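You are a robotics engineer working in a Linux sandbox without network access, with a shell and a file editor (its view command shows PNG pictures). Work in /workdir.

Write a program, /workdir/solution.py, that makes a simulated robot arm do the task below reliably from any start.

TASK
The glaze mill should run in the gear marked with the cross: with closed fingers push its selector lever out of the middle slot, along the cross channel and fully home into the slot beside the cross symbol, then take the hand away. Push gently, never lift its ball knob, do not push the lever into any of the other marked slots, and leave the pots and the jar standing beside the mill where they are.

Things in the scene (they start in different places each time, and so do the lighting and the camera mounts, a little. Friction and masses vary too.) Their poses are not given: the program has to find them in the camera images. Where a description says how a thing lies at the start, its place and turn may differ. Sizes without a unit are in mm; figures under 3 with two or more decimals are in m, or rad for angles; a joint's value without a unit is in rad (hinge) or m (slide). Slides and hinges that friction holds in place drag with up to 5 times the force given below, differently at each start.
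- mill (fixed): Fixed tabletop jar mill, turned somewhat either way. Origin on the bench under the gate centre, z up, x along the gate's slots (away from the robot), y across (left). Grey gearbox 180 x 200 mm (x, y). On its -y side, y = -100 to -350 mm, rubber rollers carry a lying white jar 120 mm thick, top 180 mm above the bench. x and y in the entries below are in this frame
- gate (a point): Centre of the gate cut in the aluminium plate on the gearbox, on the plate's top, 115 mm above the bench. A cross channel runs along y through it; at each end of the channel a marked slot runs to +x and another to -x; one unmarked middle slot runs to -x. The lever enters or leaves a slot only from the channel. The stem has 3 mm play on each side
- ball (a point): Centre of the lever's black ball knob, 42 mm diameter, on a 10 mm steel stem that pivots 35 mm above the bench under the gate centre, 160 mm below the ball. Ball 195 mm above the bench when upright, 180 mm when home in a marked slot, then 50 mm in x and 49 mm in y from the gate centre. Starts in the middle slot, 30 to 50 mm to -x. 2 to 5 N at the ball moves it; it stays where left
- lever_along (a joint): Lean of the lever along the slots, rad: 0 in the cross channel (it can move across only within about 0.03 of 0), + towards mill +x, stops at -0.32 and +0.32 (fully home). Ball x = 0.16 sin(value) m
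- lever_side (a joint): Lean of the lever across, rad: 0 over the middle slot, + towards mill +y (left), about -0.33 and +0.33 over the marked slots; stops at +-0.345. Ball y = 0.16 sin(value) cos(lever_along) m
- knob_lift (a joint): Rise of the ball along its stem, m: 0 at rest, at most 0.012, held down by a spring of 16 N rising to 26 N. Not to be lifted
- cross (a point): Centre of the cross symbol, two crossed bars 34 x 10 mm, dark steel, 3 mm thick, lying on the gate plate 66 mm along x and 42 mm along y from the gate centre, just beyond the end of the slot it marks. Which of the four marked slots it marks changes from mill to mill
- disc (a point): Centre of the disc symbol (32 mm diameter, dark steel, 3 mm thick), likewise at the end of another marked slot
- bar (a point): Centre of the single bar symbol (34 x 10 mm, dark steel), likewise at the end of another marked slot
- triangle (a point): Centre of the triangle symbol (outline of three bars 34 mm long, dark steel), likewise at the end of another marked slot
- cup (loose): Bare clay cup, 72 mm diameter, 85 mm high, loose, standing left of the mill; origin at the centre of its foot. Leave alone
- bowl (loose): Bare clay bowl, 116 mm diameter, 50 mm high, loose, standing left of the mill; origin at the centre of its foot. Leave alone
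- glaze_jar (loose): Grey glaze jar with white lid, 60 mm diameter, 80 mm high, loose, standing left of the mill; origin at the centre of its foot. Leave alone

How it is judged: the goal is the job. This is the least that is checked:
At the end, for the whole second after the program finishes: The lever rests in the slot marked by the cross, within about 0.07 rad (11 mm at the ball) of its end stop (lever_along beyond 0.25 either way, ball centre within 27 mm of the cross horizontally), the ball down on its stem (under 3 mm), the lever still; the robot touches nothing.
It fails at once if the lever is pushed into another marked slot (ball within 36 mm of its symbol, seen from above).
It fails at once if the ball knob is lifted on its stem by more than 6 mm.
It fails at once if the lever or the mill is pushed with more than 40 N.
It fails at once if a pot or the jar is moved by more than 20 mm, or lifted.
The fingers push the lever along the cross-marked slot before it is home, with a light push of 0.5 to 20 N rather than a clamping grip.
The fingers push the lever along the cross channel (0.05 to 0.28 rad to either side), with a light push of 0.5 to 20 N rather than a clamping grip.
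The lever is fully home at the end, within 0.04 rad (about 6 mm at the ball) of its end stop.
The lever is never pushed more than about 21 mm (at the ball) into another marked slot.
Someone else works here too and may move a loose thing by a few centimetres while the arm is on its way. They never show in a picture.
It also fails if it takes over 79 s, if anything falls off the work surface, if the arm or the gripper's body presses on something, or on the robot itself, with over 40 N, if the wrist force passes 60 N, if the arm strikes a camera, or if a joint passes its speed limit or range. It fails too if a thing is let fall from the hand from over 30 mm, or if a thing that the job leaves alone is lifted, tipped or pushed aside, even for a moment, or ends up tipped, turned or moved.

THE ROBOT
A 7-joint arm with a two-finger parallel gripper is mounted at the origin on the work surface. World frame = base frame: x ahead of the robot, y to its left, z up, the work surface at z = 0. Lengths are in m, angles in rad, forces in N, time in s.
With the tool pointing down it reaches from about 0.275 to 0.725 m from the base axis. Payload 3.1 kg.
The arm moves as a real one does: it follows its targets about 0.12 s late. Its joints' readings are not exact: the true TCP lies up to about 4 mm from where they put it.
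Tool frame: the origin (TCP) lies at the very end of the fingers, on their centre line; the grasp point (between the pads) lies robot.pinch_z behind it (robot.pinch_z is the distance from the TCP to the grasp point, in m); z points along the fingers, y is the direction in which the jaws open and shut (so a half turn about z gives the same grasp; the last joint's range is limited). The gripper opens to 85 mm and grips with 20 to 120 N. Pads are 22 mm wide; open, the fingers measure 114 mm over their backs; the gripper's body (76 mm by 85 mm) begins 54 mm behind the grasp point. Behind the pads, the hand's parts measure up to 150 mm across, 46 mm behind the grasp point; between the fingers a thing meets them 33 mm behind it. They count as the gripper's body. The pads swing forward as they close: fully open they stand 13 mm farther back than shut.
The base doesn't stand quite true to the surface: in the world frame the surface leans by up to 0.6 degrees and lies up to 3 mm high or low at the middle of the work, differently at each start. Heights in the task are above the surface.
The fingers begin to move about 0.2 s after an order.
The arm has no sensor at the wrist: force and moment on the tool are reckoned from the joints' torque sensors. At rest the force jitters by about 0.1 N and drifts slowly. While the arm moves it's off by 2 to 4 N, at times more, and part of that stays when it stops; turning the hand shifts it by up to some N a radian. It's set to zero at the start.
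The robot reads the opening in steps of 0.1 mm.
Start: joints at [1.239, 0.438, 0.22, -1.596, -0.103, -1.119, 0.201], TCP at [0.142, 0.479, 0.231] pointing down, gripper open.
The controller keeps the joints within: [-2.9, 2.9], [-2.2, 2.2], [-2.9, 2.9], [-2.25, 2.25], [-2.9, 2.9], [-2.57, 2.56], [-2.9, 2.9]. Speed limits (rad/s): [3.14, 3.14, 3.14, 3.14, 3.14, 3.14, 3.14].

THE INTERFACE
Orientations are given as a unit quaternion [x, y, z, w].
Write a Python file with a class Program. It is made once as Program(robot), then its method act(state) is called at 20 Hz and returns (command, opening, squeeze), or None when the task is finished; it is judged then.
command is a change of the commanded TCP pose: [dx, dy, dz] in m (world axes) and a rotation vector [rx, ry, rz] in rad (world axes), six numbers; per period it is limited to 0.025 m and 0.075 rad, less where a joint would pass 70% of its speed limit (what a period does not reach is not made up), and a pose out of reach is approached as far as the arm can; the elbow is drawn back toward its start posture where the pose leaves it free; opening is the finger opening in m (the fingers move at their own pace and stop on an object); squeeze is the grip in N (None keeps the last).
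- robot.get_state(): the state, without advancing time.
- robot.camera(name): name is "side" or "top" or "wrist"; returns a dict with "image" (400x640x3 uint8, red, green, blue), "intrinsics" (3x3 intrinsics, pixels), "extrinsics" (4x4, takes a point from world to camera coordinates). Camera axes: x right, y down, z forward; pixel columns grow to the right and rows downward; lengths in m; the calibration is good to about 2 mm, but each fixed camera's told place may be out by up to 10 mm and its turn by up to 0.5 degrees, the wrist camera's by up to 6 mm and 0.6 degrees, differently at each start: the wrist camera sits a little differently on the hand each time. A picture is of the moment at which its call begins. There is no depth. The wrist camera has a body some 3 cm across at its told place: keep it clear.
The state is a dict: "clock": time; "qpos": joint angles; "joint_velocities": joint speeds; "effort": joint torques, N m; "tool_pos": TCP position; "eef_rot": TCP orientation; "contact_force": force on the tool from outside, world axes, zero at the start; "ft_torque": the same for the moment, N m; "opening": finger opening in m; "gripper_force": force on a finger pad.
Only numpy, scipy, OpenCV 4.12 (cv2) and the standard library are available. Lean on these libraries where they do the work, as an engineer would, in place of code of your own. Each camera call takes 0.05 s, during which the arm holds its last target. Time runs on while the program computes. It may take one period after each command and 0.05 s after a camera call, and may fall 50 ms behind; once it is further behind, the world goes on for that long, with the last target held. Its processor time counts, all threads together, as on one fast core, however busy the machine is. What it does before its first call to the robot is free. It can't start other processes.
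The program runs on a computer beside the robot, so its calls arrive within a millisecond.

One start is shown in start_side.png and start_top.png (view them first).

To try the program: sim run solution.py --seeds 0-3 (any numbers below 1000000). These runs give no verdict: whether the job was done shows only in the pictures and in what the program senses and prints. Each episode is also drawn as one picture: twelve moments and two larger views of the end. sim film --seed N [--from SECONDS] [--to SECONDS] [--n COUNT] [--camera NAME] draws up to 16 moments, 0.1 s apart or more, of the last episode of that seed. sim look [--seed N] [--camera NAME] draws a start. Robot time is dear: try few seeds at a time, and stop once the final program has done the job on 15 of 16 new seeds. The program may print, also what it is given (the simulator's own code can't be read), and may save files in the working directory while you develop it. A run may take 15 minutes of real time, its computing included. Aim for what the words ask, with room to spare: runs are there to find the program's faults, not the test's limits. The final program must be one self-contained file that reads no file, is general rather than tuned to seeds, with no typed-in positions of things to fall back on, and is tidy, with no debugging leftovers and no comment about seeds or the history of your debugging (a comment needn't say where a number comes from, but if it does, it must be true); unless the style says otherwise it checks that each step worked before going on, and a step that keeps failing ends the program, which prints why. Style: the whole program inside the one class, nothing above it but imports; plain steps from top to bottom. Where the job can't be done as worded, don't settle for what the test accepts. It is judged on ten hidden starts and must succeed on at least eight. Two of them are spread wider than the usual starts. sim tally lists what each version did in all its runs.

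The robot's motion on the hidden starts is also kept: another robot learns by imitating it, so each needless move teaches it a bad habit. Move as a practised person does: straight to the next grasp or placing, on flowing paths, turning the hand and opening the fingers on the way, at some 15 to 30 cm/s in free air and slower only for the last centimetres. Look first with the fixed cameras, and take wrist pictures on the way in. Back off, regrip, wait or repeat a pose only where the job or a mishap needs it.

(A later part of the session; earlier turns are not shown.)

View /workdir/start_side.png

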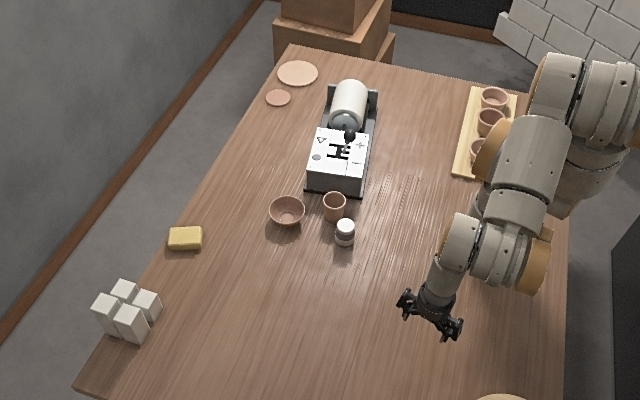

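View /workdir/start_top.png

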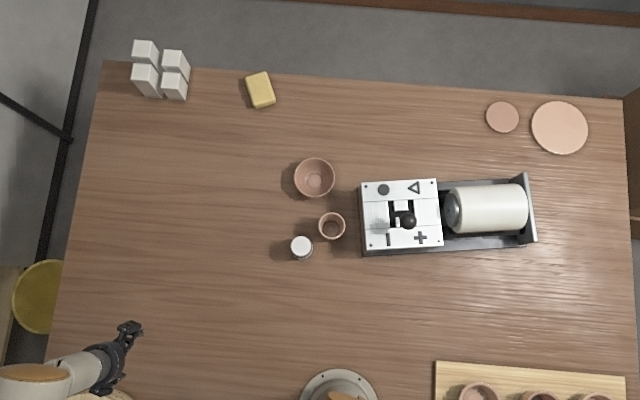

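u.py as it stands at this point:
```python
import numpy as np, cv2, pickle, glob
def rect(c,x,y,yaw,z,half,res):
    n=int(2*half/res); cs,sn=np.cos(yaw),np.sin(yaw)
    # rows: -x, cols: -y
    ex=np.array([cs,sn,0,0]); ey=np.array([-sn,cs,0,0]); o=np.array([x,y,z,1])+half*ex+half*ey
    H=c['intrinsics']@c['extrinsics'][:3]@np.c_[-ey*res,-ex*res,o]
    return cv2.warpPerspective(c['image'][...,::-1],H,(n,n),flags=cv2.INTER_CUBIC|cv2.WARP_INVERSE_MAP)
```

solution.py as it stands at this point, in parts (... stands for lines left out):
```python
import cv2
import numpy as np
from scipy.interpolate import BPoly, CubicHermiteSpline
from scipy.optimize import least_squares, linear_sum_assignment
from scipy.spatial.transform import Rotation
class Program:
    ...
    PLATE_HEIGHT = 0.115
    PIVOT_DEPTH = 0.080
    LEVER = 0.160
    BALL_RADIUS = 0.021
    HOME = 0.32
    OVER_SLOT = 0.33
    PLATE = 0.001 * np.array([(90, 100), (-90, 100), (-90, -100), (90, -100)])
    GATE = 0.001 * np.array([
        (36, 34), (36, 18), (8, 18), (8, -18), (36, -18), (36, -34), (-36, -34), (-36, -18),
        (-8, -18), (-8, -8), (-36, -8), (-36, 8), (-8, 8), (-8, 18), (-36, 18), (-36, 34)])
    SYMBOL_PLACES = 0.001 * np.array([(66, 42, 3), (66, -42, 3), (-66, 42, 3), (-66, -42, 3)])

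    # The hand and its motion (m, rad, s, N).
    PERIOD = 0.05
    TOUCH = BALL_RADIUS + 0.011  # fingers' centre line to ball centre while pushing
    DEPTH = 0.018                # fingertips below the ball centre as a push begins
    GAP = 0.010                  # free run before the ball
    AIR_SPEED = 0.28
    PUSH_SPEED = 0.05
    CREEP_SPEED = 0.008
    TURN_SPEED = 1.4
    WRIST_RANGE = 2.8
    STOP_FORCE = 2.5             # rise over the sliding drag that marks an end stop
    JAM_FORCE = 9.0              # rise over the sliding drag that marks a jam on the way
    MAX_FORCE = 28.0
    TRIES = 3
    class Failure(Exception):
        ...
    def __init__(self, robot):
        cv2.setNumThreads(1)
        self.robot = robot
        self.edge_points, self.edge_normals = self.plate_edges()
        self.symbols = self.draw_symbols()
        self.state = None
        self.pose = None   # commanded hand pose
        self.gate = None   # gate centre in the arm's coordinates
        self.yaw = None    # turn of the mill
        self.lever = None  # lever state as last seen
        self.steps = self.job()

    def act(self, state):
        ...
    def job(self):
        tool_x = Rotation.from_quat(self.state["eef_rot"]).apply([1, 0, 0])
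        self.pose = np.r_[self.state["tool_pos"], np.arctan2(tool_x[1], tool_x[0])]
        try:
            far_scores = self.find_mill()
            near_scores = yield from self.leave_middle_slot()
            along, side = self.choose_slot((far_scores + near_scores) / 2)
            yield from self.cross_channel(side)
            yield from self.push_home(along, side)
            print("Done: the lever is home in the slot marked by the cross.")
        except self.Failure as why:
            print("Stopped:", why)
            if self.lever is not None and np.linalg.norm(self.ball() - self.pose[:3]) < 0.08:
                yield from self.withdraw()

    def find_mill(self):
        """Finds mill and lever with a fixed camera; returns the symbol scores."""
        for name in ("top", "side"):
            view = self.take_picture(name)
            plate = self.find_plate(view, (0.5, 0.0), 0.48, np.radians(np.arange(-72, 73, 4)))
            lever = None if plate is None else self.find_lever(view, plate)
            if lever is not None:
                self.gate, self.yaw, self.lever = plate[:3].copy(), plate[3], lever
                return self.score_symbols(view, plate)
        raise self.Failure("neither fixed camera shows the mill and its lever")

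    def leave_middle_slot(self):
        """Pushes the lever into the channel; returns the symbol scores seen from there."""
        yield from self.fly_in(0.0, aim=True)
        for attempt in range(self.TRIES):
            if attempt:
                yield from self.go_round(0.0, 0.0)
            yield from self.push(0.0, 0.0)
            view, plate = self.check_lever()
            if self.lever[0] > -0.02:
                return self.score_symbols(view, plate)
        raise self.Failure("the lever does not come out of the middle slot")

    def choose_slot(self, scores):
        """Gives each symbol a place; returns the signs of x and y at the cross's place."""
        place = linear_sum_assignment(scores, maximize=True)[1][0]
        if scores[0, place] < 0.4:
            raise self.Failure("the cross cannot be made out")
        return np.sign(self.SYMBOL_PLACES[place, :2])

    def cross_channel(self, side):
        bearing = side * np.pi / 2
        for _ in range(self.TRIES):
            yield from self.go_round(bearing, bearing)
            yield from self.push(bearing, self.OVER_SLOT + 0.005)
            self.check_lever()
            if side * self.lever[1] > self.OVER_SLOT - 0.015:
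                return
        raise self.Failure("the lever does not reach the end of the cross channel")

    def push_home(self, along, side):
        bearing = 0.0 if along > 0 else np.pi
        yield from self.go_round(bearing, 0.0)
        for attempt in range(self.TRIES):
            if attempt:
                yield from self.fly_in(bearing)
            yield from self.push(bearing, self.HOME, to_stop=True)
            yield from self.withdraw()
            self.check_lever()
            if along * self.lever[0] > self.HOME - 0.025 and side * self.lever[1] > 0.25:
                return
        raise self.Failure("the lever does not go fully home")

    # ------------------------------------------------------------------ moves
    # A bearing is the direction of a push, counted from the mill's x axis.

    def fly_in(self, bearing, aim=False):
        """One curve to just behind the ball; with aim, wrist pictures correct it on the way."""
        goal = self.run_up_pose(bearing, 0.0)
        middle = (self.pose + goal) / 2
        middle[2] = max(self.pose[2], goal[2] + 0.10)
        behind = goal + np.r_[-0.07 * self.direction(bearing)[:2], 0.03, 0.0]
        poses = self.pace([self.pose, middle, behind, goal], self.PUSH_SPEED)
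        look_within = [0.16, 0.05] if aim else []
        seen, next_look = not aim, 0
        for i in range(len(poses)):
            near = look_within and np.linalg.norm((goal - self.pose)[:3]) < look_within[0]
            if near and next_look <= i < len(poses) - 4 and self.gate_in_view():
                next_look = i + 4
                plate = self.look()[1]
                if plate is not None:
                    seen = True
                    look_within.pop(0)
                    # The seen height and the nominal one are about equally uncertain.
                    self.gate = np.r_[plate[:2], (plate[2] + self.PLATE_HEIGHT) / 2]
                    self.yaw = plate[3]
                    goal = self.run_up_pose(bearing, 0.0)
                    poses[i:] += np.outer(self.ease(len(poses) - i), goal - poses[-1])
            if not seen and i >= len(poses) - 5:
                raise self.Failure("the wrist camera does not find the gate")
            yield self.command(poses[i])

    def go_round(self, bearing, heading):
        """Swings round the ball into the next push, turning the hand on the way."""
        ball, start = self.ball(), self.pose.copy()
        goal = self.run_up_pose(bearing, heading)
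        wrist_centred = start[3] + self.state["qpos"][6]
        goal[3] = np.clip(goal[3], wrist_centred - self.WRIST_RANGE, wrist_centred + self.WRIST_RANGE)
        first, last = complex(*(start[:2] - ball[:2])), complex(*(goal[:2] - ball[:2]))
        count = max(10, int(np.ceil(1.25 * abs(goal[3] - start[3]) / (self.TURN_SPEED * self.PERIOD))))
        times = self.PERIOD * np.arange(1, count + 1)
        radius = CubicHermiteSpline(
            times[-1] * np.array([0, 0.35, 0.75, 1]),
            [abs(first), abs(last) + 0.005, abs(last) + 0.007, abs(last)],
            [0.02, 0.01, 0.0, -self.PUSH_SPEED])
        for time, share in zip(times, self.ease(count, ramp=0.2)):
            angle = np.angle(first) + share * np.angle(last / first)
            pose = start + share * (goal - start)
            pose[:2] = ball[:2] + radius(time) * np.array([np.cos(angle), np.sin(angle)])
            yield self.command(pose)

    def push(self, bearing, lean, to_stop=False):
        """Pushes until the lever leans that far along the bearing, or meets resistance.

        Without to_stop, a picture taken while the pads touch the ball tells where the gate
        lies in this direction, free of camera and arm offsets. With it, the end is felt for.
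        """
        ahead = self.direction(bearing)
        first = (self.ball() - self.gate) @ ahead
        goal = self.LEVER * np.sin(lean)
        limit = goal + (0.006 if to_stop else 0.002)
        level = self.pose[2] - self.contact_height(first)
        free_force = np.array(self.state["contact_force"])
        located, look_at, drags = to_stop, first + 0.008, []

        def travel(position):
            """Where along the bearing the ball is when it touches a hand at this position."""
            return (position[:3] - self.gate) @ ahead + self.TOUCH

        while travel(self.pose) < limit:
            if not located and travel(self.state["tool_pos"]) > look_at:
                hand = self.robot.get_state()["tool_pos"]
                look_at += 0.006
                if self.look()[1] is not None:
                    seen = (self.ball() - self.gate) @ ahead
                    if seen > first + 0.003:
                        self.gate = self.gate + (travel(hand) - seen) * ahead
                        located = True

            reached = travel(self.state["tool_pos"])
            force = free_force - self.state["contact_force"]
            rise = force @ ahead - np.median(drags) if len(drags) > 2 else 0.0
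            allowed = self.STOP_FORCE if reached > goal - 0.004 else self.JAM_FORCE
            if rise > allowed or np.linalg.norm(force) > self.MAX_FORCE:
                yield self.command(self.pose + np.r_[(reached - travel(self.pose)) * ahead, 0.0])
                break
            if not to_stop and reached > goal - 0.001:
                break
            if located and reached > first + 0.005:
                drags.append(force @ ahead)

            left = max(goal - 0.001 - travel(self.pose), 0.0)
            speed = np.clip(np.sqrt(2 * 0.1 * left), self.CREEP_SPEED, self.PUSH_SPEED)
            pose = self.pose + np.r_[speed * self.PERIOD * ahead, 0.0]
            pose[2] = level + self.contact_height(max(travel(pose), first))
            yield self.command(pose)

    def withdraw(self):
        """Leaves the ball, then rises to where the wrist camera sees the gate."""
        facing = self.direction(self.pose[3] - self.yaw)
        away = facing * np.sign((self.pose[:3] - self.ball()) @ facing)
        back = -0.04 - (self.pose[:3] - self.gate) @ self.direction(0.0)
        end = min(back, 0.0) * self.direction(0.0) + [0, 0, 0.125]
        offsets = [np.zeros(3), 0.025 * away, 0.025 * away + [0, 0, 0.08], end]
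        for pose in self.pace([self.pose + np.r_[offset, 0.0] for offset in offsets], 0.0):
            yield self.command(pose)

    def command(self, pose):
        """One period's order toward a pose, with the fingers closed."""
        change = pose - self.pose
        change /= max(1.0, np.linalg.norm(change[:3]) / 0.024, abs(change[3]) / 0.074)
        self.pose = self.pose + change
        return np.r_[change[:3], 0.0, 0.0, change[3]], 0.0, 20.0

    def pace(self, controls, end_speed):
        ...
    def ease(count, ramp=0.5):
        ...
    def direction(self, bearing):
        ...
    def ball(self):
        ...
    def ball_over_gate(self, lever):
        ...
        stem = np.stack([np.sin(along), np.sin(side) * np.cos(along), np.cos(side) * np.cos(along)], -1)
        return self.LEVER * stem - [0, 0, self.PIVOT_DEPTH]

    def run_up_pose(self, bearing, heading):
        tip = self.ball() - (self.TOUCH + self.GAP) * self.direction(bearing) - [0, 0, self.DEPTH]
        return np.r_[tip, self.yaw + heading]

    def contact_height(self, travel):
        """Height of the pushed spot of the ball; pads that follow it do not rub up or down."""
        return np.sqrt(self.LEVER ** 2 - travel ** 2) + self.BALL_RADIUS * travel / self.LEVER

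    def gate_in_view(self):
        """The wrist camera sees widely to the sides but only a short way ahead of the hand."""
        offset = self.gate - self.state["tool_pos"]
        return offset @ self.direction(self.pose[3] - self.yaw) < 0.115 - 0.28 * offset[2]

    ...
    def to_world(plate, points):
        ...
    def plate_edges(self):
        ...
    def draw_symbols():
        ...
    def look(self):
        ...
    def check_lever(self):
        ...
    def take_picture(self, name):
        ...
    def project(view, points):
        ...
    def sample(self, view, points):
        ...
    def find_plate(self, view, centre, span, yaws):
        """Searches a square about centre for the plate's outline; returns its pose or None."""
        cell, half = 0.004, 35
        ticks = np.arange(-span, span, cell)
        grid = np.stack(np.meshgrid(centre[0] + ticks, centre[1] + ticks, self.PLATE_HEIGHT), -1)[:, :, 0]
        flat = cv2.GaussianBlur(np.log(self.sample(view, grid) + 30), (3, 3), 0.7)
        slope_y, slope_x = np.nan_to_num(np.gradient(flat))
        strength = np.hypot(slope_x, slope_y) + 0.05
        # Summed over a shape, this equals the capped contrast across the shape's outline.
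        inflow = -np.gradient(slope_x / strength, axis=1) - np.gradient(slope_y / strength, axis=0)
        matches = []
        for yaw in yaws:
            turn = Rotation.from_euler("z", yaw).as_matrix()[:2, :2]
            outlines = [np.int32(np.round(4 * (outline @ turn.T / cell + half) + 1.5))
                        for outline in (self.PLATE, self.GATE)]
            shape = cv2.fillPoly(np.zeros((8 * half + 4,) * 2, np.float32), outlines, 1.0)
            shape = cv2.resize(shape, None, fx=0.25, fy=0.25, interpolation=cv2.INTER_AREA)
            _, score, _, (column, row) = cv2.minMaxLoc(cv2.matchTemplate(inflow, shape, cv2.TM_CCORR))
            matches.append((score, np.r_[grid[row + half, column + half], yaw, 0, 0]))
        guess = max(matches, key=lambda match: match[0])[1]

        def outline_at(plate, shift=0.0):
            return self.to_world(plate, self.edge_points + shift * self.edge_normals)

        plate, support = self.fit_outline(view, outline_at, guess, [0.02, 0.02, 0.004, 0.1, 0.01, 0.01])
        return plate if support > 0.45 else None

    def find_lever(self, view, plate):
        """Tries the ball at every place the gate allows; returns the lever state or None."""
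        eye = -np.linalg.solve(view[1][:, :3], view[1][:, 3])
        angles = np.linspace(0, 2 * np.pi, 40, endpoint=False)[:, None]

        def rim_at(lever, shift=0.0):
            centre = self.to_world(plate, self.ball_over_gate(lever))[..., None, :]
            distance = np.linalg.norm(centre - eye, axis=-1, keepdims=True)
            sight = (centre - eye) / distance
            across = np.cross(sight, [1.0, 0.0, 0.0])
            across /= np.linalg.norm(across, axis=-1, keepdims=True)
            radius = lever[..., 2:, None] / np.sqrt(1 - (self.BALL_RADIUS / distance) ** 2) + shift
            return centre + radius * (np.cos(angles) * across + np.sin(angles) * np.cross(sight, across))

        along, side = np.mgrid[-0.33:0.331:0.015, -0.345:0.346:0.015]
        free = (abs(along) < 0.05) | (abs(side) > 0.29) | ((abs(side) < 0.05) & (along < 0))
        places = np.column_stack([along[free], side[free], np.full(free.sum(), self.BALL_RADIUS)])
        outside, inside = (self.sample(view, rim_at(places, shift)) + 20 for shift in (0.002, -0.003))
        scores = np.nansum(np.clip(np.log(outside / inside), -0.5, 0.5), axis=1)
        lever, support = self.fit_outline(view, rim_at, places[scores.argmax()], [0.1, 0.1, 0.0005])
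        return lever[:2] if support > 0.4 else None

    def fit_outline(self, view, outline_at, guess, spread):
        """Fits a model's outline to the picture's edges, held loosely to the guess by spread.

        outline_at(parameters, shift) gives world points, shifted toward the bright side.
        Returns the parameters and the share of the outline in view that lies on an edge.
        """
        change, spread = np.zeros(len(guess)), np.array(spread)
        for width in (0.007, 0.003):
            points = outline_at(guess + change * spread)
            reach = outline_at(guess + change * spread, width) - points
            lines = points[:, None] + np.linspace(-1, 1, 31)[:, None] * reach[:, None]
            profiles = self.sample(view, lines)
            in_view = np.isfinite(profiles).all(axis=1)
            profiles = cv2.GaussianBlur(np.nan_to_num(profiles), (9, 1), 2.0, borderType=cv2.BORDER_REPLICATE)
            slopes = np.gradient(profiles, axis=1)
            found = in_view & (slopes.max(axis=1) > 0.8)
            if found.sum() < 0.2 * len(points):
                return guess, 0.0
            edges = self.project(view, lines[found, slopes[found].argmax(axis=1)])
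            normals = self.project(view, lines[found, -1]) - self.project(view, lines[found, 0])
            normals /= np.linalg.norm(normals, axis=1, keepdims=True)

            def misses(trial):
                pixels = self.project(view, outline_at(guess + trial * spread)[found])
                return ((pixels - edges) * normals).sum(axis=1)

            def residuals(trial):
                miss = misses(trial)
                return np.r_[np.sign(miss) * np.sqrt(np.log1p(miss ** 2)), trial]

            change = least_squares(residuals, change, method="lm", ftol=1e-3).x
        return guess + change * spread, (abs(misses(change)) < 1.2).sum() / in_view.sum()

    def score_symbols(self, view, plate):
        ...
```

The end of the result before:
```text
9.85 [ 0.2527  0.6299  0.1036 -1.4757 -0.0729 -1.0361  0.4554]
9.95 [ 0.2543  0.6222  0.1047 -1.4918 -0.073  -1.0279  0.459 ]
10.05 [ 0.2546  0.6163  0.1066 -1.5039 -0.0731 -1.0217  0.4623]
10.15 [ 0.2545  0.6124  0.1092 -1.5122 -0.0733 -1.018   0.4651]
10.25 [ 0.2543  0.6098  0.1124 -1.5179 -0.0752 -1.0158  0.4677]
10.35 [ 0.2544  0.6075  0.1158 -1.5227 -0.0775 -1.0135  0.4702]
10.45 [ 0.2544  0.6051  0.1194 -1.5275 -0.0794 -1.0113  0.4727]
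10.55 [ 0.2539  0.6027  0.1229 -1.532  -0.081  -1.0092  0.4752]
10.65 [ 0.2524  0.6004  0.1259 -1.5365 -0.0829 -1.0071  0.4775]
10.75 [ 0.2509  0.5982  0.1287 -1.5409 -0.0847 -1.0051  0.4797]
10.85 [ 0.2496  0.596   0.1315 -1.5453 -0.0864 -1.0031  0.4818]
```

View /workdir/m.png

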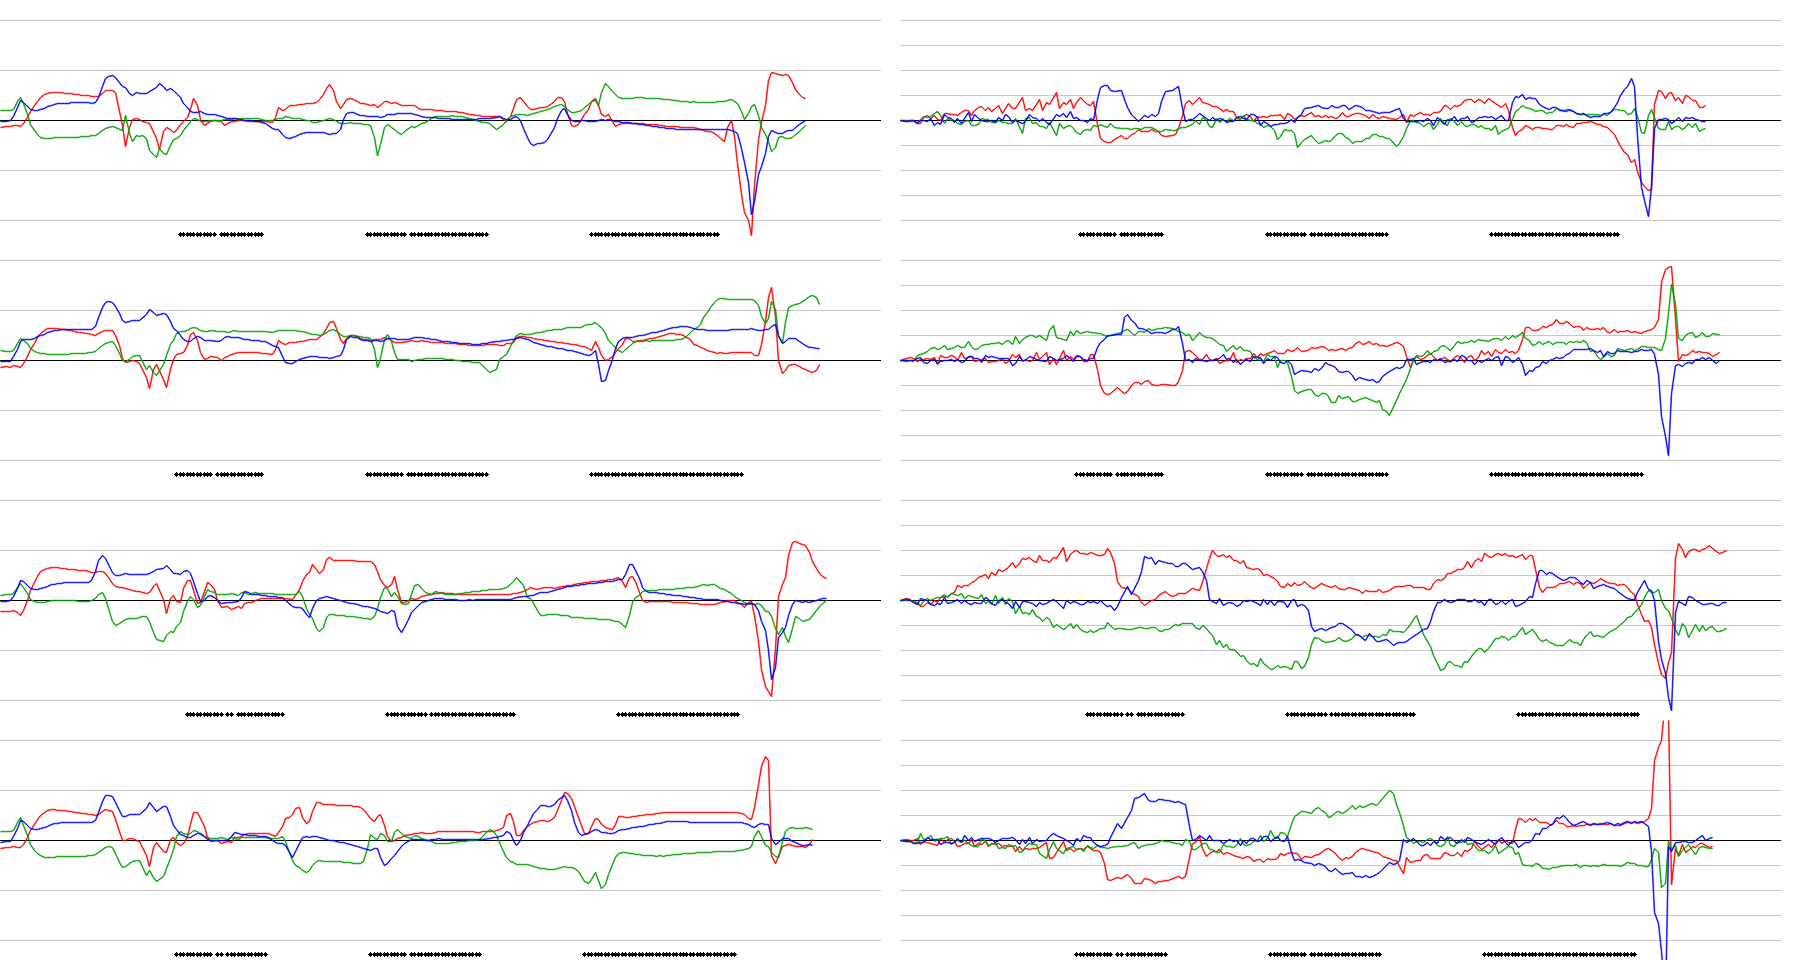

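```bash
cd /workdir; cat > ed.py <<'E'
s=open('solution.py').read()
def R(a,b):
    global s
    assert s.count(a)==1,a
    s=s.replace(a,b)
def B(a,z,b):
    global s
    i=s.index(a); j=s.index(z,i); s=s[:i]+b+s[j:]
R("TOUCH = BALL_RADIUS + 0.011  #","TOUCH = 0.0295               #")
R("GAP = 0.010 ","GAP = 0.012 ")
R("""        self.steps = self.job()""","""        self.bearing = 0.0  # direction of the latest push
        self.steps = self.job()""")
for a in ("self.pose = None   #","self.gate = None   #","self.yaw = None    #","self.lever = None  #"): R(a,a.replace("#"," #"))
R("self.choose_slot((far_scores + near_scores) / 2)","self.choose_slot([*far_scores, near_scores])")
R("np.linalg.norm(self.ball() - self.pose[:3]) < 0.08","self.pose[2] < self.ball()[2] + self.BALL_RADIUS")
B("    def find_mill","    def push_home",'''    def find_mill(self):
        """Finds mill and lever with the fixed cameras; returns each one's symbol scores."""
        plates, levers, scores = [], [], []
        for name in ("top", "side"):
            view = self.take_picture(name)
            if plates:
                plate = self.find_plate(view, plates[0][:2], 0.18, [plates[0][3]])
            else:
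                plate = self.find_plate(view, (0.5, 0.0), 0.5, np.radians(np.arange(-80, 81, 4)))
            lever = None if plate is None else self.find_lever(view, plate)
            if lever is not None:
                plates.append(plate)
                levers.append(lever)
                scores.append(self.score_symbols(view, plate))
        if not plates:
            raise self.Failure("neither fixed camera shows the mill and its lever")
        plate = np.mean(plates, axis=0)
        self.gate, self.yaw, self.lever = plate[:3], plate[3], np.mean(levers, axis=0)
        return scores

    def leave_middle_slot(self):
        """Pushes the lever into the channel; returns the symbol scores seen from there."""
        yield from self.fly_in(0.0, aim=True)
        for attempt in range(self.TRIES):
            if attempt:
                self.locate_by_touch(self.state["tool_pos"])
                yield from self.go_round(0.0, 0.0)
            yield from self.push(0.0, 0.0)
            view, plate = self.check_lever()
            if self.lever[0] > -0.025:
                return self.score_symbols(view, plate)
        raise self.Failure("the lever does not come out of the middle slot")

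    def choose_slot(self, scores):
        """Reads each place in its clearest picture; returns the signs of the cross's x and y."""
        clearest = np.max(scores, axis=1).argmax(axis=0)
        table = np.column_stack([scores[picture][:, place] for place, picture in enumerate(clearest)])
        place = linear_sum_assignment(table, maximize=True)[1][0]
        if table[0, place] < 0.6:
            raise self.Failure("the cross cannot be made out")
        return np.sign(self.SYMBOL_PLACES[place, :2])

    def cross_channel(self, side):
        """Pushes the lever along the channel until it stands over the slots on that side."""
        bearing = side * np.pi / 2
        for attempt in range(self.TRIES):
            if attempt:
                self.locate_by_touch(self.state["tool_pos"])
            yield from self.go_round(bearing, bearing)
            yield from self.push(bearing, self.OVER_SLOT)
            self.check_lever()
            if side * self.lever[1] > self.OVER_SLOT - 0.022:
                return
        raise self.Failure("the lever does not reach the end of the cross channel")

''')
R("""    def push_home(self, along, side):
""","""    def push_home(self, along, side):
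        \"\"\"Pushes the lever to its end stop, takes the hand away and looks at the result.\"\"\"
""")
R("    # A bearing is the direction of a push, counted from the mill's x axis.","    # A push's bearing and the heading asked of the hand count from the mill's x axis.")
R("next_look = i + 4\n                plate = self.look()[1]\n","plate = self.look()[1]\n                next_look = i + (2 if plate is None else 4)\n")
R("[0.02, 0.01, 0.0, -self.PUSH_SPEED]","[0.04, 0.01, 0.0, -self.PUSH_SPEED]")
B("    def push(self","    def command",'''    def push(self, bearing, lean, to_stop=False):
        """Pushes until the lever leans that far along the bearing, or meets resistance.

        With to_stop the end is felt for; without, a picture on the way tells how far to go.
        """
        self.bearing = bearing
        ahead, across = self.direction(bearing), self.direction(bearing + np.pi / 2)
        start = self.pose[:3]
        first = (self.ball() - self.gate) @ ahead
        goal = self.LEVER * np.sin(lean)
        limit = goal + (0.010 if to_stop else 0.004)
        level = start[2] - self.contact_height(first)
        free_force = np.array(self.state["contact_force"])
        located, look_at, drags = to_stop, first + 0.008, []

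        while self.travel(self.pose) < limit:
            if not located and self.travel(self.state["tool_pos"]) > look_at:
                hand = self.robot.get_state()["tool_pos"]
                look_at += 0.006
                if self.look()[1] is not None and (self.ball() - self.gate) @ ahead > first + 0.003:
                    self.locate_by_touch(hand)
                    located = True

            reached = self.travel(self.state["tool_pos"])
            force = free_force - self.state["contact_force"]
            rise = force @ ahead - np.median(drags) if len(drags) > 2 else 0.0
            allowed = self.STOP_FORCE if reached > goal - 0.003 else self.JAM_FORCE
            if rise > allowed or np.linalg.norm(force) > self.MAX_FORCE:
                relief = min(reached - 0.001 - self.travel(self.pose), 0.0)
                yield self.command(self.pose + np.r_[relief * ahead, 0.0])
                break
            if not to_stop and reached > goal - 0.001:
                break
            if located and reached > first + 0.005:
                drags.append(force @ ahead)

            left = max(goal - self.travel(self.pose), 0.0)
            speed = np.clip(np.sqrt(2 * 0.1 * left), self.CREEP_SPEED, self.PUSH_SPEED)
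            off_line = (self.state["tool_pos"] - start) @ across
            pose = self.pose + np.r_[speed * self.PERIOD * ahead - 0.1 * off_line * across, 0.0]
            pose[2] = level + self.contact_height(max(self.travel(pose), first))
            yield self.command(pose)

    def withdraw(self):
        """Backs off the ball level, then rises to where the wrist camera sees the gate."""
        away = -0.035 * self.direction(self.bearing)
        back = -0.03 - (self.pose[:3] - self.gate) @ self.direction(0.0)
        end = min(back, 0.0) * self.direction(0.0) + [0, 0, 0.125]
        offsets = [np.zeros(3), away, (away + end) / 2, end]
        for pose in self.pace([self.pose + np.r_[offset, 0.0] for offset in offsets], 0.0):
            yield self.command(pose)

''')
R("    def contact_height(",'''    def travel(self, hand):
        """How far from the gate centre, along the push, a hand at this position holds the ball."""
        return (hand[:3] - self.gate) @ self.direction(self.bearing) + self.TOUCH

    def locate_by_touch(self, hand):
        """With the pads on the ball just seen, removes camera and arm offsets along the push."""
        ahead = self.direction(self.bearing)
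        offset = self.travel(hand) - (self.ball() - self.gate) @ ahead
        self.gate = self.gate + np.clip(offset, -0.014, 0.014) * ahead

    def contact_height(''')
R("< 0.115 - 0.28","< 0.125 - 0.28")
R("support > 0.45","support > 0.36")
open('solution.py','w').write(s)
E
python3 ed.py; mkdir -p old; mv data/r_* old; cat solution.py tail.txt > dbg.py
# false-fit level and coarse search on stored pictures
cat > neg.py <<'E'
from u import *
from solution import Program
P=Program(None); fo=P.fit_outline; S=[]
def f(*a):
    x,s=fo(*a); S.append(s); return x,s
P.fit_outline=f
for n in glob.glob('old/r_*'):
    for name,v,g,y in pickle.load(open(n,'rb'))[1][1:]:
        for d in ((0,.14),(0,-.14),(-.14,0)): P.find_plate(v,g[:2]+d,.17,[y])
print(np.sort(S)[-8:])
E
python3 neg.py; sim run dbg.py --seeds 1,2,4,5
```

```text
[0.32954545 0.33636364 0.34146341 0.37623762 0.38317757 0.53488372
 0.55102041 0.65714286]
seed 1: ran (13.75 s)
  peaks (forces smoothed over 0.04 s; joint_speed as a share of its limit): {'wrist_N': 12.36, 'joint_speed': 0.43}
  printed:
    t0.00 [ 0.5729  0.0893  0.1108  0.5741  0.0072 -0.0019] 0.93  [-0.2529 -0.0015  0.0212] 0.75
    t0.00 [ 0.5747  0.0748  0.1133  0.5785 -0.0016 -0.004 ] 0.97  [-0.2563  0.0325  0.0211] 0.97
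    t1.90 [0.5759 0.0773 0.1139 0.5729 0.0079 0.0006] 0.97  [-0.1769  0.3505  0.0199] 0.25
    t2.05 [ 0.5762  0.0775  0.114   0.5735  0.0098 -0.0011] 0.93  [-0.2603  0.0064  0.0206] 0.97
    t2.45 [0.5767 0.0785 0.1153 0.5732 0.0086 0.0049] 0.89  [-0.2629  0.0135  0.0205] 0.82
    t3.45 [0.5768 0.0788 0.1155 0.5714 0.0093 0.0096] 0.93  [-0.2357  0.0162  0.0205] 0.80
    PUSH t4.40 shift 3.8 reached-goal -0.9 Fmed 6.8 Flast 7.1 |F|max 11.0
    t4.40 [0.5763 0.0789 0.1153 0.5728 0.0092 0.0082] 0.82  [-0.0068  0.015   0.0202] 0.80
    cross [[0.7644 0.9644 0.7004 0.597 ]
     [0.98   0.8348 0.5863 0.7565]
     [0.5536 0.7036 0.9729 0.4877]
     [0.5728 0.4213 0.381  0.8936]] [ 1. -1.]
    t6.45 [ 0.5813  0.0807  0.1149  0.5737 -0.0006  0.0117] 0.74  [ 0.004  -0.0069  0.0206] 0.55
    PUSH t7.75 shift 4.7 reached-goal -0.9 Fmed 6.8 Flast 9.0 |F|max 11.2
    t7.75 [0.5815 0.0806 0.1154 0.5735 0.0004 0.0158] 0.59  [ 0.0014 -0.3235  0.0207] 0.65
    PUSH t11.25 shift 0.0 reached-goal 1.3 Fmed 5.5 Flast 10.2 |F|max 12.6
    t12.40 [0.5759 0.0798 0.1165 0.573  0.008  0.0102] 0.99  [ 0.3281 -0.3309  0.0204] 0.95
    Done: the lever is home in the slot marked by the cross.
    q7 -0.42959224843723304 1.2700636912991592
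    data/r_1799214329451.pkl
seed 2: ran (13.2 s)
  peaks (forces smoothed over 0.04 s; joint_speed as a share of its limit): {'wrist_N': 11.21, 'joint_speed': 0.43}
  printed:
    t0.00 [ 0.5245  0.049   0.1212 -0.1032  0.0042 -0.002 ] 0.93  [-0.1998 -0.0372  0.0218] 0.88
    t0.00 [ 0.5308  0.0611  0.1133 -0.1063  0.0003 -0.0015] 0.90  [-0.2133 -0.0051  0.0204] 1.00
    t1.70 [ 0.5099  0.0429  0.1153 -0.1145  0.0085 -0.0012] 0.67  [-0.1344  0.2908  0.021 ] 0.41
    t2.20 [ 0.5115  0.0445  0.1151 -0.1136  0.0028  0.0048] 0.65  [-0.2173  0.0086  0.0198] 0.82
    t3.20 [ 0.5116  0.0462  0.1143 -0.1089 -0.0025  0.0006] 0.83  [-0.184   0.0058  0.0202] 0.70
    PUSH t3.90 shift 3.9 reached-goal -0.9 Fmed 6.7 Flast 7.0 |F|max 11.5
    t3.90 [ 0.511   0.0465  0.114  -0.1095 -0.0033  0.0034] 0.79  [-0.0068  0.0079  0.02  ] 0.70
    cross [[0.6032 0.763  0.7093 0.9243]
     [0.7762 0.9805 0.5831 0.7713]
     [0.4438 0.5742 0.9608 0.687 ]
     [0.8878 0.5429 0.4283 0.3953]] [-1. -1.]
    t5.95 [ 0.5134  0.0525  0.1133 -0.1094 -0.      0.012 ] 0.66  [ 0.0048 -0.0694  0.0205] 0.72
    PUSH t6.90 shift -3.0 reached-goal -0.8 Fmed 4.0 Flast 5.3 |F|max 9.9
    t6.90 [ 0.5137  0.0523  0.1135 -0.1102 -0.0014  0.015 ] 0.59  [ 0.0061 -0.3236  0.0204] 0.82
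    PUSH t10.70 shift 0.0 reached-goal 2.0 Fmed 4.9 Flast 8.8 |F|max 9.9
    t11.85 [ 0.5112  0.0466  0.1151 -0.1096 -0.0085  0.0086] 0.89  [-0.3216 -0.3329  0.0201] 0.97
    Done: the lever is home in the slot marked by the cross.
    q7 0.20128028094410963 1.8631500675628363
    data/r_1799214332329.pkl
seed 4: ran (13.2 s)
  peaks (forces smoothed over 0.04 s; joint_speed as a share of its limit): {'wrist_N': 11.36, 'joint_speed': 0.43}
  printed:
    t0.00 [ 0.521   0.0579  0.1135 -0.0878 -0.0038 -0.0007] 0.92  [-0.1998 -0.0477  0.0219] 0.75
    t0.00 [ 0.5272  0.0618  0.1123 -0.0762  0.0059  0.0028] 0.98  [-0.2351 -0.0073  0.0206] 0.97
    t1.70 [ 0.5292  0.0596  0.1134 -0.0756  0.0112  0.0003] 0.87  [-0.234  -0.0236  0.021 ] 0.80
    t2.20 [ 0.5298  0.0585  0.1133 -0.0783  0.0138  0.0018] 0.83  [-0.2372 -0.0131  0.0206] 0.65
    t3.20 [ 0.53    0.0583  0.1133 -0.0798  0.0139  0.0024] 0.91  [-0.1767 -0.0149  0.0205] 0.70
    PUSH t3.90 shift 0.4 reached-goal -0.5 Fmed 5.5 Flast 5.5 |F|max 11.6
    t3.90 [ 0.53    0.0583  0.1135 -0.0788  0.0117  0.0038] 0.76  [-0.0052 -0.0154  0.0202] 0.75
    cross [[0.6687 0.7569 0.9656 0.5736]
     [0.5436 0.9833 0.8023 0.7377]
     [0.9626 0.5572 0.7341 0.4892]
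     [0.2774 0.5618 0.3707 0.9023]] [-1.  1.]
    t5.95 [ 0.5297  0.0606  0.1136 -0.0795  0.0118 -0.0033] 0.73  [0.0088 0.0333 0.0202] 0.70
    PUSH t7.05 shift 1.9 reached-goal -0.9 Fmed 8.2 Flast 10.3 |F|max 12.4
    t7.05 [ 0.5294  0.0607  0.1133 -0.079   0.0091 -0.0006] 0.55  [0.0099 0.3274 0.0204] 0.90
    PUSH t10.70 shift 0.0 reached-goal 3.0 Fmed 5.9 Flast 9.5 |F|max 10.3
    t11.85 [ 0.529   0.0597  0.1143 -0.0775  0.0103  0.0032] 0.93  [-0.3189  0.3247  0.0201] 0.70
    Done: the lever is home in the slot marked by the cross.
    q7 -1.156846508578023 0.4789251724709658
    data/r_1799214328996.pkl
seed 5: ran (12.8 s)
  peaks (forces smoothed over 0.04 s; joint_speed as a share of its limit): {'wrist_N': 13.19, 'joint_speed': 0.43}
  printed:
    t0.00 [ 0.5216  0.0472  0.1118 -0.0275  0.0052  0.0002] 0.95  [-0.2011 -0.0439  0.0219] 0.85
    t0.00 [ 0.5246  0.05    0.111  -0.02    0.0038  0.003 ] 0.93  [-0.2152 -0.0141  0.0207] 0.88
    t1.75 [ 0.526   0.0463  0.111  -0.0304  0.0095  0.0046] 0.94  [-0.2115 -0.0363  0.0211] 1.00
    t2.25 [ 0.5276  0.0454  0.112  -0.0291  0.0044  0.0092] 0.83  [-0.2182 -0.0196  0.0202] 0.85
    t3.25 [ 0.5276  0.0459  0.1116 -0.0291  0.0009  0.0082] 0.89  [-0.1344 -0.0185  0.0201] 0.70
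    PUSH t3.80 shift -3.7 reached-goal -0.8 Fmed 5.4 Flast 5.3 |F|max 10.9
    t3.80 [ 0.5272  0.0462  0.1115 -0.0287  0.0021  0.0083] 0.71  [-0.0047 -0.0217  0.0202] 0.75
    cross [[0.9617 0.6924 0.6196 0.7657]
     [0.8171 0.5869 0.7763 0.9804]
     [0.722  0.9715 0.4734 0.5548]
     [0.3989 0.3241 0.8828 0.5599]] [1. 1.]
    t5.85 [ 0.5259  0.0538  0.1108 -0.0297  0.0077  0.0129] 0.70  [0.0051 0.0174 0.0204] 0.80
    PUSH t6.95 shift 2.3 reached-goal -1.0 Fmed 2.6 Flast 2.0 |F|max 5.3
    t6.95 [ 0.5251  0.0539  0.1101 -0.0319  0.0075  0.0177] 0.51  [0.0057 0.3278 0.0204] 0.93
    PUSH t10.30 shift 0.0 reached-goal 0.7 Fmed 5.1 Flast 9.1 |F|max 11.5
    t11.45 [ 0.5262  0.0475  0.1116 -0.0275  0.0015 -0.0037] 0.91  [0.3301 0.319  0.0202] 0.97
    Done: the lever is home in the slot marked by the cross.
    q7 -1.242591691696253 0.39701351188403416
    data/r_1799214328980.pkl
seed 1 drawn, picture: /workdir/pics/film_10_1.png
seed 2 drawn, picture: /workdir/pics/film_10_2.png
seed 4 drawn, picture: /workdir/pics/film_10_4.png
seed 5 drawn, picture: /workdir/pics/film_10_5.png
4 run
```

```bash
cd /workdir; python3 -c "
from u import *
I=[]
for n in ('r_1799214332329','r_1799214329451'):
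  log,p=pickle.load(open('data/%s.pkl'%n,'rb')); I.append(np.hstack([p[i][1][0] for i in (2,3,-2)]))
cv2.imwrite('m.png',np.uint8(np.vstack(I)))"
```

View /workdir/m.png

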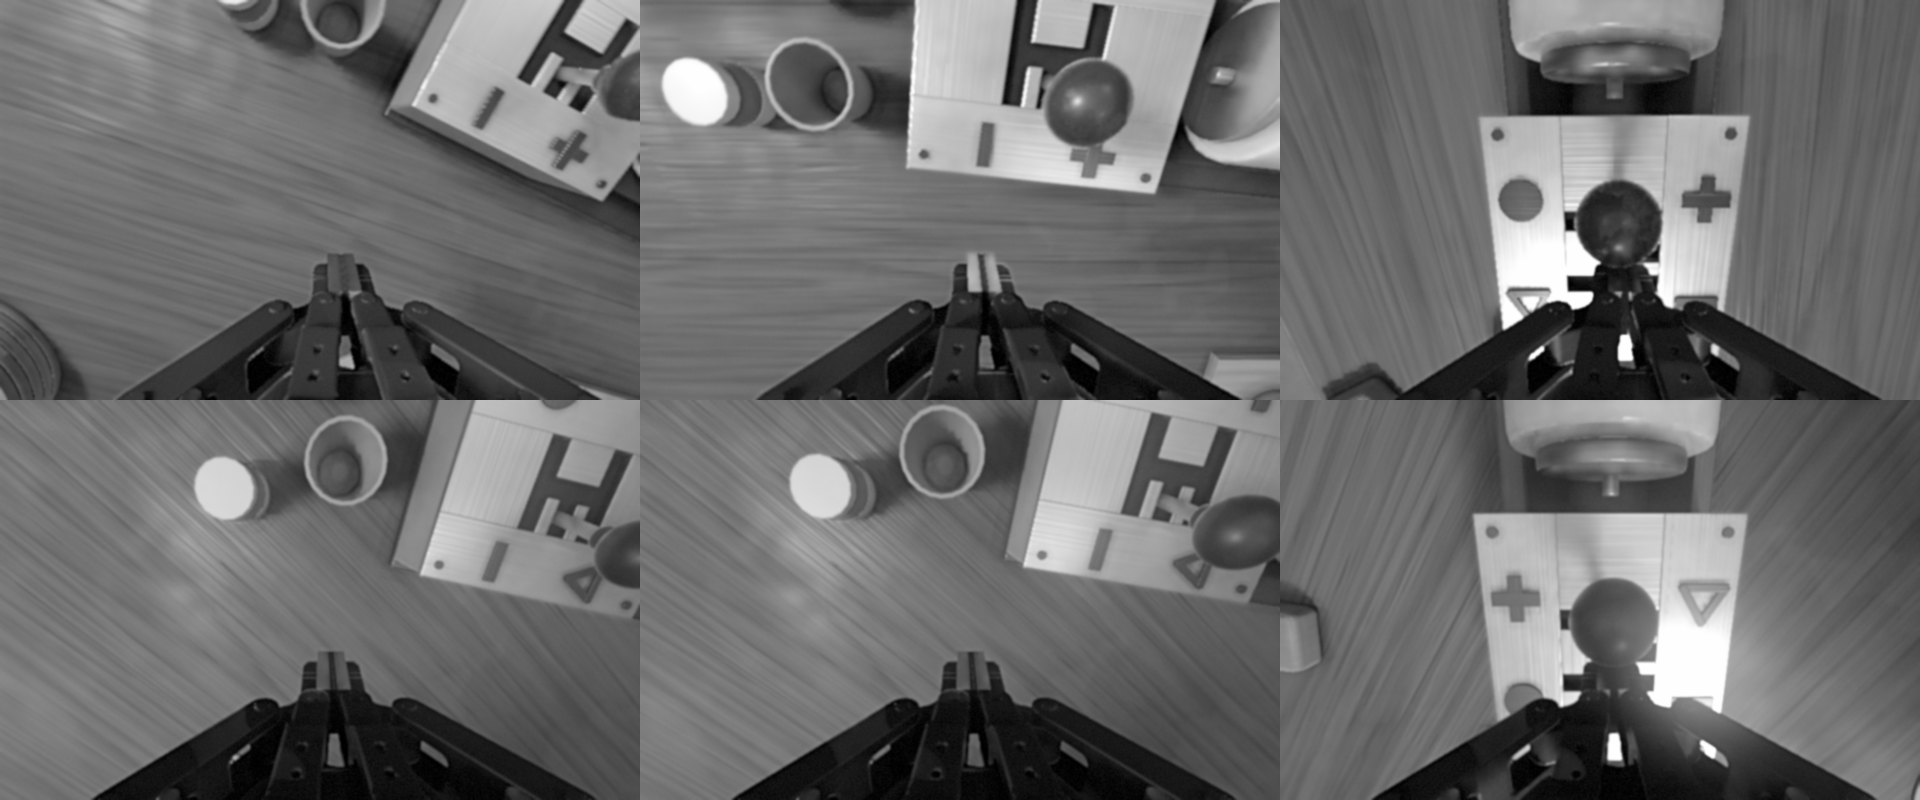

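```bash
cd /workdir; cat > ed.py <<'E'
s=open('solution.py').read()
def R(a,b):
    global s
    assert s.count(a)==1,a
    s=s.replace(a,b)
R("[0.16, 0.05] if aim","[0.11, 0.045] if aim")
R("Tries the ball at every place the gate allows; returns the lever state or None.","Tries the ball at every place it can have got to; returns the lever state or None.")
R("""        places = np.column_stack([along[free]""","""        # The lever starts in the middle slot and moves only along the latest push.
        last = (0.0, 0.0) if self.lever is None else self.lever
        free &= abs((side - last[1]) * np.cos(self.bearing) - (along - last[0]) * np.sin(self.bearing)) < 0.12
        places = np.column_stack([along[free]""")
R("slopes.max(axis=1) > 0.8)","slopes.max(axis=1) > 150 * width)")
open('solution.py','w').write(s)
E
python3 ed.py; mv data/r_* old; sed -i "s/print('cross',sc\[0\],r)/print('cross',[x[0].round(2) for x in sc],r)/" tail.txt; cat solution.py tail.txt > dbg.py; sim run dbg.py --seeds 10-15
```

```text
seed 10: ran (14.65 s)
  peaks (forces smoothed over 0.04 s; joint_speed as a share of its limit): {'wrist_N': 13.89, 'joint_speed': 0.43}
  printed:
    t0.00 [0.6342 0.0028 0.1102 0.0307 0.0022 0.0008] 0.92  [-0.2756 -0.0019  0.0212] 0.72
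    t0.00 [0.6314 0.0191 0.1106 0.0331 0.0081 0.0064] 0.97  [-0.2803  0.0185  0.0206] 1.00
    t2.45 [0.6303 0.0079 0.1127 0.0343 0.0067 0.0107] 0.83  [-0.2833  0.0161  0.0203] 0.82
    t2.70 [0.6308 0.0081 0.1126 0.0346 0.0082 0.009 ] 0.90  [-0.2836  0.016   0.0204] 0.75
    t3.55 [0.6307 0.0083 0.1126 0.0335 0.0117 0.0119] 0.94  [-0.2585  0.0168  0.0203] 0.80
    PUSH t4.50 shift 4.5 reached-goal -1.0 Fmed 7.3 Flast 7.1 |F|max 15.1
    t4.50 [0.6304 0.0086 0.1126 0.034  0.0098 0.0129] 0.84  [-0.0092  0.0171  0.0201] 0.78
    cross [array([0.7 , 0.62, 0.79, 0.96]), array([0.68, 0.67, 0.78, 0.89]), array([0.73, 0.61, 0.53, 0.62])] [-1. -1.]
    t6.60 [ 0.6364  0.0087  0.1122  0.0369 -0.0027  0.0096] 0.75  [ 0.013  -0.0019  0.0223] 0.40
    t6.70 [ 0.6365  0.0087  0.1125  0.0365 -0.0002  0.0137] 0.74  [ 0.0034 -0.0483  0.0204] 0.65
    PUSH t8.15 shift 4.7 reached-goal -1.0 Fmed 6.9 Flast 11.5 |F|max 12.0
    t8.15 [0.637  0.0086 0.1128 0.0355 0.0108 0.011 ] 0.61  [-0.0058 -0.327   0.0204] 0.75
    PUSH t12.15 shift 0.0 reached-goal 3.6 Fmed 5.9 Flast 10.4 |F|max 12.1
    t13.30 [0.6305 0.0096 0.1143 0.0352 0.012  0.013 ] 0.95  [-0.3229 -0.3266  0.02  ] 0.85
    Done: the lever is home in the slot marked by the cross.
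    q7 0.01909011585699807 1.7223794803368602
    data/r_1799215112837.pkl
seed 11: ran (13.8 s)
  peaks (forces smoothed over 0.04 s; joint_speed as a share of its limit): {'wrist_N': 16.6, 'joint_speed': 0.43}
  printed:
    t0.00 [ 0.5671 -0.0263  0.1143 -0.8702  0.0061  0.0039] 0.97  [-0.2504  0.0171  0.0209] 0.82
    t0.00 [ 0.5891 -0.024   0.116  -0.8734 -0.0009  0.0013] 0.81  [-0.2481 -0.0007  0.0206] 0.95
    t2.35 [ 0.5714 -0.0259  0.1117 -0.8846 -0.0036  0.0068] 0.69  [-0.2427  0.0087  0.0195] 0.80
    t3.40 [ 0.5728 -0.0237  0.1109 -0.8807  0.0004 -0.007 ] 0.93  [-0.2173  0.0014  0.0203] 0.82
    PUSH t4.40 shift 4.6 reached-goal -0.7 Fmed 7.9 Flast 7.6 |F|max 17.6
    t4.40 [ 0.5726 -0.023   0.1109 -0.882  -0.0008 -0.0056] 0.83  [-0.0028  0.001   0.0202] 0.75
    cross [array([0.97, 0.68, 0.78, 0.57]), array([0.91, 0.52, 0.77, 0.62]), array([0.98, 0.7 , 0.67, 0.09])] [1. 1.]
    t6.40 [ 0.5773 -0.0296  0.1107 -0.8819 -0.0011 -0.0043] 0.78  [0.0042 0.0006 0.0205] 0.78
    t6.55 [ 0.5771 -0.0298  0.1107 -0.8822 -0.0014 -0.0041] 0.73  [0.0054 0.0436 0.0203] 0.78
    PUSH t7.70 shift 7.9 reached-goal -1.0 Fmed 5.5 Flast 12.5 |F|max 14.4
    t7.70 [ 0.5768 -0.0297  0.1108 -0.8833  0.0059 -0.0021] 0.61  [-0.0002  0.3293  0.0203] 0.90
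    PUSH t11.30 shift 0.0 reached-goal 0.5 Fmed 6.1 Flast 10.2 |F|max 11.5
    t12.45 [ 0.5712 -0.0225  0.1122 -0.8801  0.0036 -0.0089] 0.94  [0.3265 0.3291 0.0203] 0.95
    Done: the lever is home in the slot marked by the cross.
    q7 -0.4736594614481255 1.152661338280791
    data/r_1799215115117.pkl
seed 12: ran (12.75 s)
  peaks (forces smoothed over 0.04 s; joint_speed as a share of its limit): {'wrist_N': 12.59, 'joint_speed': 0.43}
  printed:
    t0.00 [ 0.5645  0.1224  0.1154 -0.4735  0.0045  0.0024] 0.97  [-0.2043  0.02    0.0212] 0.85
    t0.00 [ 0.5696  0.1238  0.119  -0.4654 -0.0091 -0.0053] 0.97  [-0.206   0.0301  0.0206] 0.95
    t1.95 [ 0.5654  0.1181  0.1198 -0.4789  0.0039  0.0015] 0.73  [-0.2111  0.0147  0.0204] 0.96
    t2.20 [ 0.5659  0.1177  0.1199 -0.4785  0.0022  0.0028] 0.78  [-0.2132  0.0138  0.0202] 0.88
    t3.05 [ 0.5662  0.1179  0.12   -0.4787 -0.0011  0.0023] 0.85  [-0.1313  0.0148  0.02  ] 0.90
    PUSH t3.60 shift -2.7 reached-goal -0.4 Fmed 4.9 Flast 4.9 |F|max 8.8
    t3.60 [ 0.566   0.1181  0.12   -0.4772 -0.0039  0.0036] 0.82  [-0.0011  0.0157  0.0202] 0.80
    cross [array([0.68, 0.96, 0.57, 0.77]), array([0.67, 0.93, 0.59, 0.77]), array([0.7 , 0.95, 0.41, 0.44])] [ 1. -1.]
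    t5.65 [ 0.5627  0.1176  0.1195 -0.4788 -0.0079  0.0003] 0.67  [ 0.0079 -0.0326  0.0205] 0.65
    PUSH t7.05 shift 0.3 reached-goal -1.0 Fmed 6.9 Flast 10.9 |F|max 12.5
    t7.05 [ 0.5633  0.1171  0.1197 -0.4805 -0.0001  0.0032] 0.58  [ 0.0033 -0.3233  0.0205] 0.75
    PUSH t10.25 shift 0.0 reached-goal 2.5 Fmed 3.0 Flast 6.4 |F|max 9.3
    t11.40 [ 0.5661  0.1192  0.1213 -0.4792 -0.0022  0.0068] 0.99  [ 0.3315 -0.324   0.0202] 0.93
    Done: the lever is home in the slot marked by the cross.
    q7 0.20130456863878993 2.3813591052627285
    data/r_1799215110327.pkl
seed 13: ran (13.1 s)
  peaks (forces smoothed over 0.04 s; joint_speed as a share of its limit): {'wrist_N': 13.75, 'joint_speed': 0.44}
  printed:
    t0.00 [0.6242 0.1657 0.1191 0.0644 0.0048 0.0016] 0.97  [-0.2092  0.0348  0.0218] 0.93
    t0.00 [ 0.6082  0.1592  0.1119  0.0605  0.0076 -0.0032] 0.98  [-0.1945 -0.006   0.0205] 1.00
    t2.00 [0.6168 0.1571 0.1193 0.0562 0.0063 0.0052] 0.81  [-0.2055  0.0011  0.0201] 1.00
    t2.25 [ 0.6168  0.1574  0.118   0.0576  0.0045 -0.0052] 0.83  [-0.2059 -0.0049  0.0203] 0.82
    t3.15 [ 0.6164  0.1576  0.1175  0.0584  0.0011 -0.0021] 0.89  [-0.1519 -0.001   0.0203] 0.80
    PUSH t3.80 shift 0.7 reached-goal -0.5 Fmed 6.9 Flast 6.6 |F|max 12.7
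    t3.80 [0.6161 0.1576 0.1173 0.0583 0.0004 0.0026] 0.83  [-0.0035  0.0002  0.0203] 0.78
    cross [array([0.61, 0.78, 0.95, 0.61]), array([0.61, 0.77, 0.95, 0.63]), array([0.54, 0.74, 0.92, 0.2 ])] [-1.  1.]
    t5.85 [0.6195 0.1636 0.117  0.0568 0.0058 0.0117] 0.77  [0.0054 0.0234 0.0204] 0.90
    PUSH t6.90 shift 4.7 reached-goal -0.5 Fmed 3.3 Flast 4.3 |F|max 5.8
    t6.90 [0.6189 0.1636 0.1167 0.0565 0.0031 0.0053] 0.59  [0.0071 0.3279 0.0203] 0.97
    PUSH t10.60 shift 0.0 reached-goal 4.3 Fmed 5.9 Flast 10.1 |F|max 13.1
    t11.75 [ 0.6157  0.1581  0.1177  0.0608 -0.0019 -0.0064] 0.95  [-0.3213  0.3285  0.0201] 0.97
    Done: the lever is home in the slot marked by the cross.
    q7 -1.100294266777837 0.5177265648957778
    data/r_1799215110406.pkl
seed 14: ran (13.4 s)
  peaks (forces smoothed over 0.04 s; joint_speed as a share of its limit): {'wrist_N': 16.03, 'joint_speed': 0.42}
  printed:
    t0.00 [ 0.5015  0.0502  0.1177  0.5899  0.     -0.0025] 0.97  [-0.2508 -0.0005  0.0204] 0.97
    t0.00 [ 0.5137  0.0401  0.1143  0.588  -0.0022 -0.0067] 0.98  [-0.2521  0.0121  0.0209] 1.00
    t2.05 [ 0.5038  0.0401  0.1162  0.5777 -0.0005  0.0033] 0.92  [-0.2545  0.002   0.0205] 0.85
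    t2.40 [ 0.5045  0.04    0.1168  0.5766 -0.0021  0.0057] 0.92  [-0.2541  0.0003  0.0206] 0.90
    t3.40 [ 0.5045  0.0403  0.1166  0.5738 -0.0023  0.0054] 0.94  [-0.2252  0.      0.0201] 0.62
    PUSH t4.30 shift 3.8 reached-goal -0.7 Fmed 7.8 Flast 6.8 |F|max 16.1
    t4.30 [ 0.504   0.0406  0.1165  0.5751 -0.0042  0.0037] 0.82  [-0.0015 -0.0017  0.02  ] 0.78
    cross [array([0.96, 0.56, 0.75, 0.61]), array([0.94, 0.64, 0.76, 0.29]), array([0.94, 0.46, 0.7 , 0.19])] [1. 1.]
    t6.40 [0.5072 0.0436 0.116  0.5764 0.0092 0.0026] 0.71  [0.0035 0.035  0.0204] 0.70
    PUSH t7.70 shift 4.6 reached-goal -0.8 Fmed 6.2 Flast 8.8 |F|max 14.3
    t7.70 [0.5067 0.0433 0.1159 0.5773 0.004  0.0005] 0.62  [0.0078 0.3267 0.0203] 0.80
    PUSH t10.90 shift 0.0 reached-goal -0.1 Fmed 7.1 Flast 10.6 |F|max 14.2
    t12.05 [ 0.5031  0.0419  0.1163  0.577  -0.0036 -0.001 ] 0.99  [0.3289 0.3253 0.0202] 0.97
    Done: the lever is home in the slot marked by the cross.
    q7 -1.8237652136073441 0.20131573316037762
    data/r_1799215128539.pkl
seed 15: ran (13.0 s)
  peaks (forces smoothed over 0.04 s; joint_speed as a share of its limit): {'wrist_N': 12.49, 'joint_speed': 0.42}
  printed:
    t0.00 [ 0.5436  0.0942  0.1126 -0.4805  0.0042  0.0003] 0.96  [-0.2542  0.0222  0.0211] 0.75
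    t0.00 [ 0.5354  0.0986  0.1133 -0.4841  0.0049  0.0013] 0.97  [-0.2701  0.0276  0.0208] 0.90
    t1.95 [ 0.5445  0.0949  0.1166 -0.4875 -0.0034 -0.0032] 0.70  [-0.2366 -0.0006  0.0199] 0.77
    t2.95 [ 0.5462  0.0953  0.1154 -0.4872  0.0182  0.0071] 0.90  [-0.2014  0.0159  0.0204] 0.80
    PUSH t3.80 shift 2.6 reached-goal -0.8 Fmed 8.8 Flast 8.8 |F|max 13.8
    t3.80 [ 0.5457  0.0959  0.1155 -0.486   0.0157  0.0067] 0.86  [-0.0024  0.0142  0.0202] 0.78
    cross [array([0.77, 0.56, 0.87, 0.69]), array([0.72, 0.59, 0.87, 0.7 ]), array([0.74, 0.53, 0.84, 0.46])] [-1.  1.]
    t5.85 [ 0.5395  0.0953  0.116  -0.4893  0.0148 -0.0029] 0.70  [0.0074 0.0852 0.0205] 0.68
    PUSH t6.85 shift -1.7 reached-goal -1.5 Fmed 6.4 Flast 9.8 |F|max 11.2
    t6.85 [ 0.5389  0.0949  0.1162 -0.4894  0.0108 -0.0019] 0.62  [0.0096 0.328  0.0206] 0.72
    PUSH t10.50 shift 0.0 reached-goal 5.0 Fmed 5.9 Flast 9.3 |F|max 11.4
    t11.65 [ 0.5441  0.098   0.1164 -0.4848  0.0145  0.0046] 0.91  [-0.3234  0.3243  0.0201] 0.90
    Done: the lever is home in the slot marked by the cross.
    q7 -0.6701803974377504 0.9617024785005747
    data/r_1799215130343.pkl
seed 10 drawn, picture: /workdir/pics/film_16_10.png
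seed 11 drawn, picture: /workdir/pics/film_16_11.png
seed 12 drawn, picture: /workdir/pics/film_16_12.png
seed 13 drawn, picture: /workdir/pics/film_16_13.png
seed 14 drawn, picture: /workdir/pics/film_16_14.png
seed 15 drawn, picture: /workdir/pics/film_16_15.png
6 run
```

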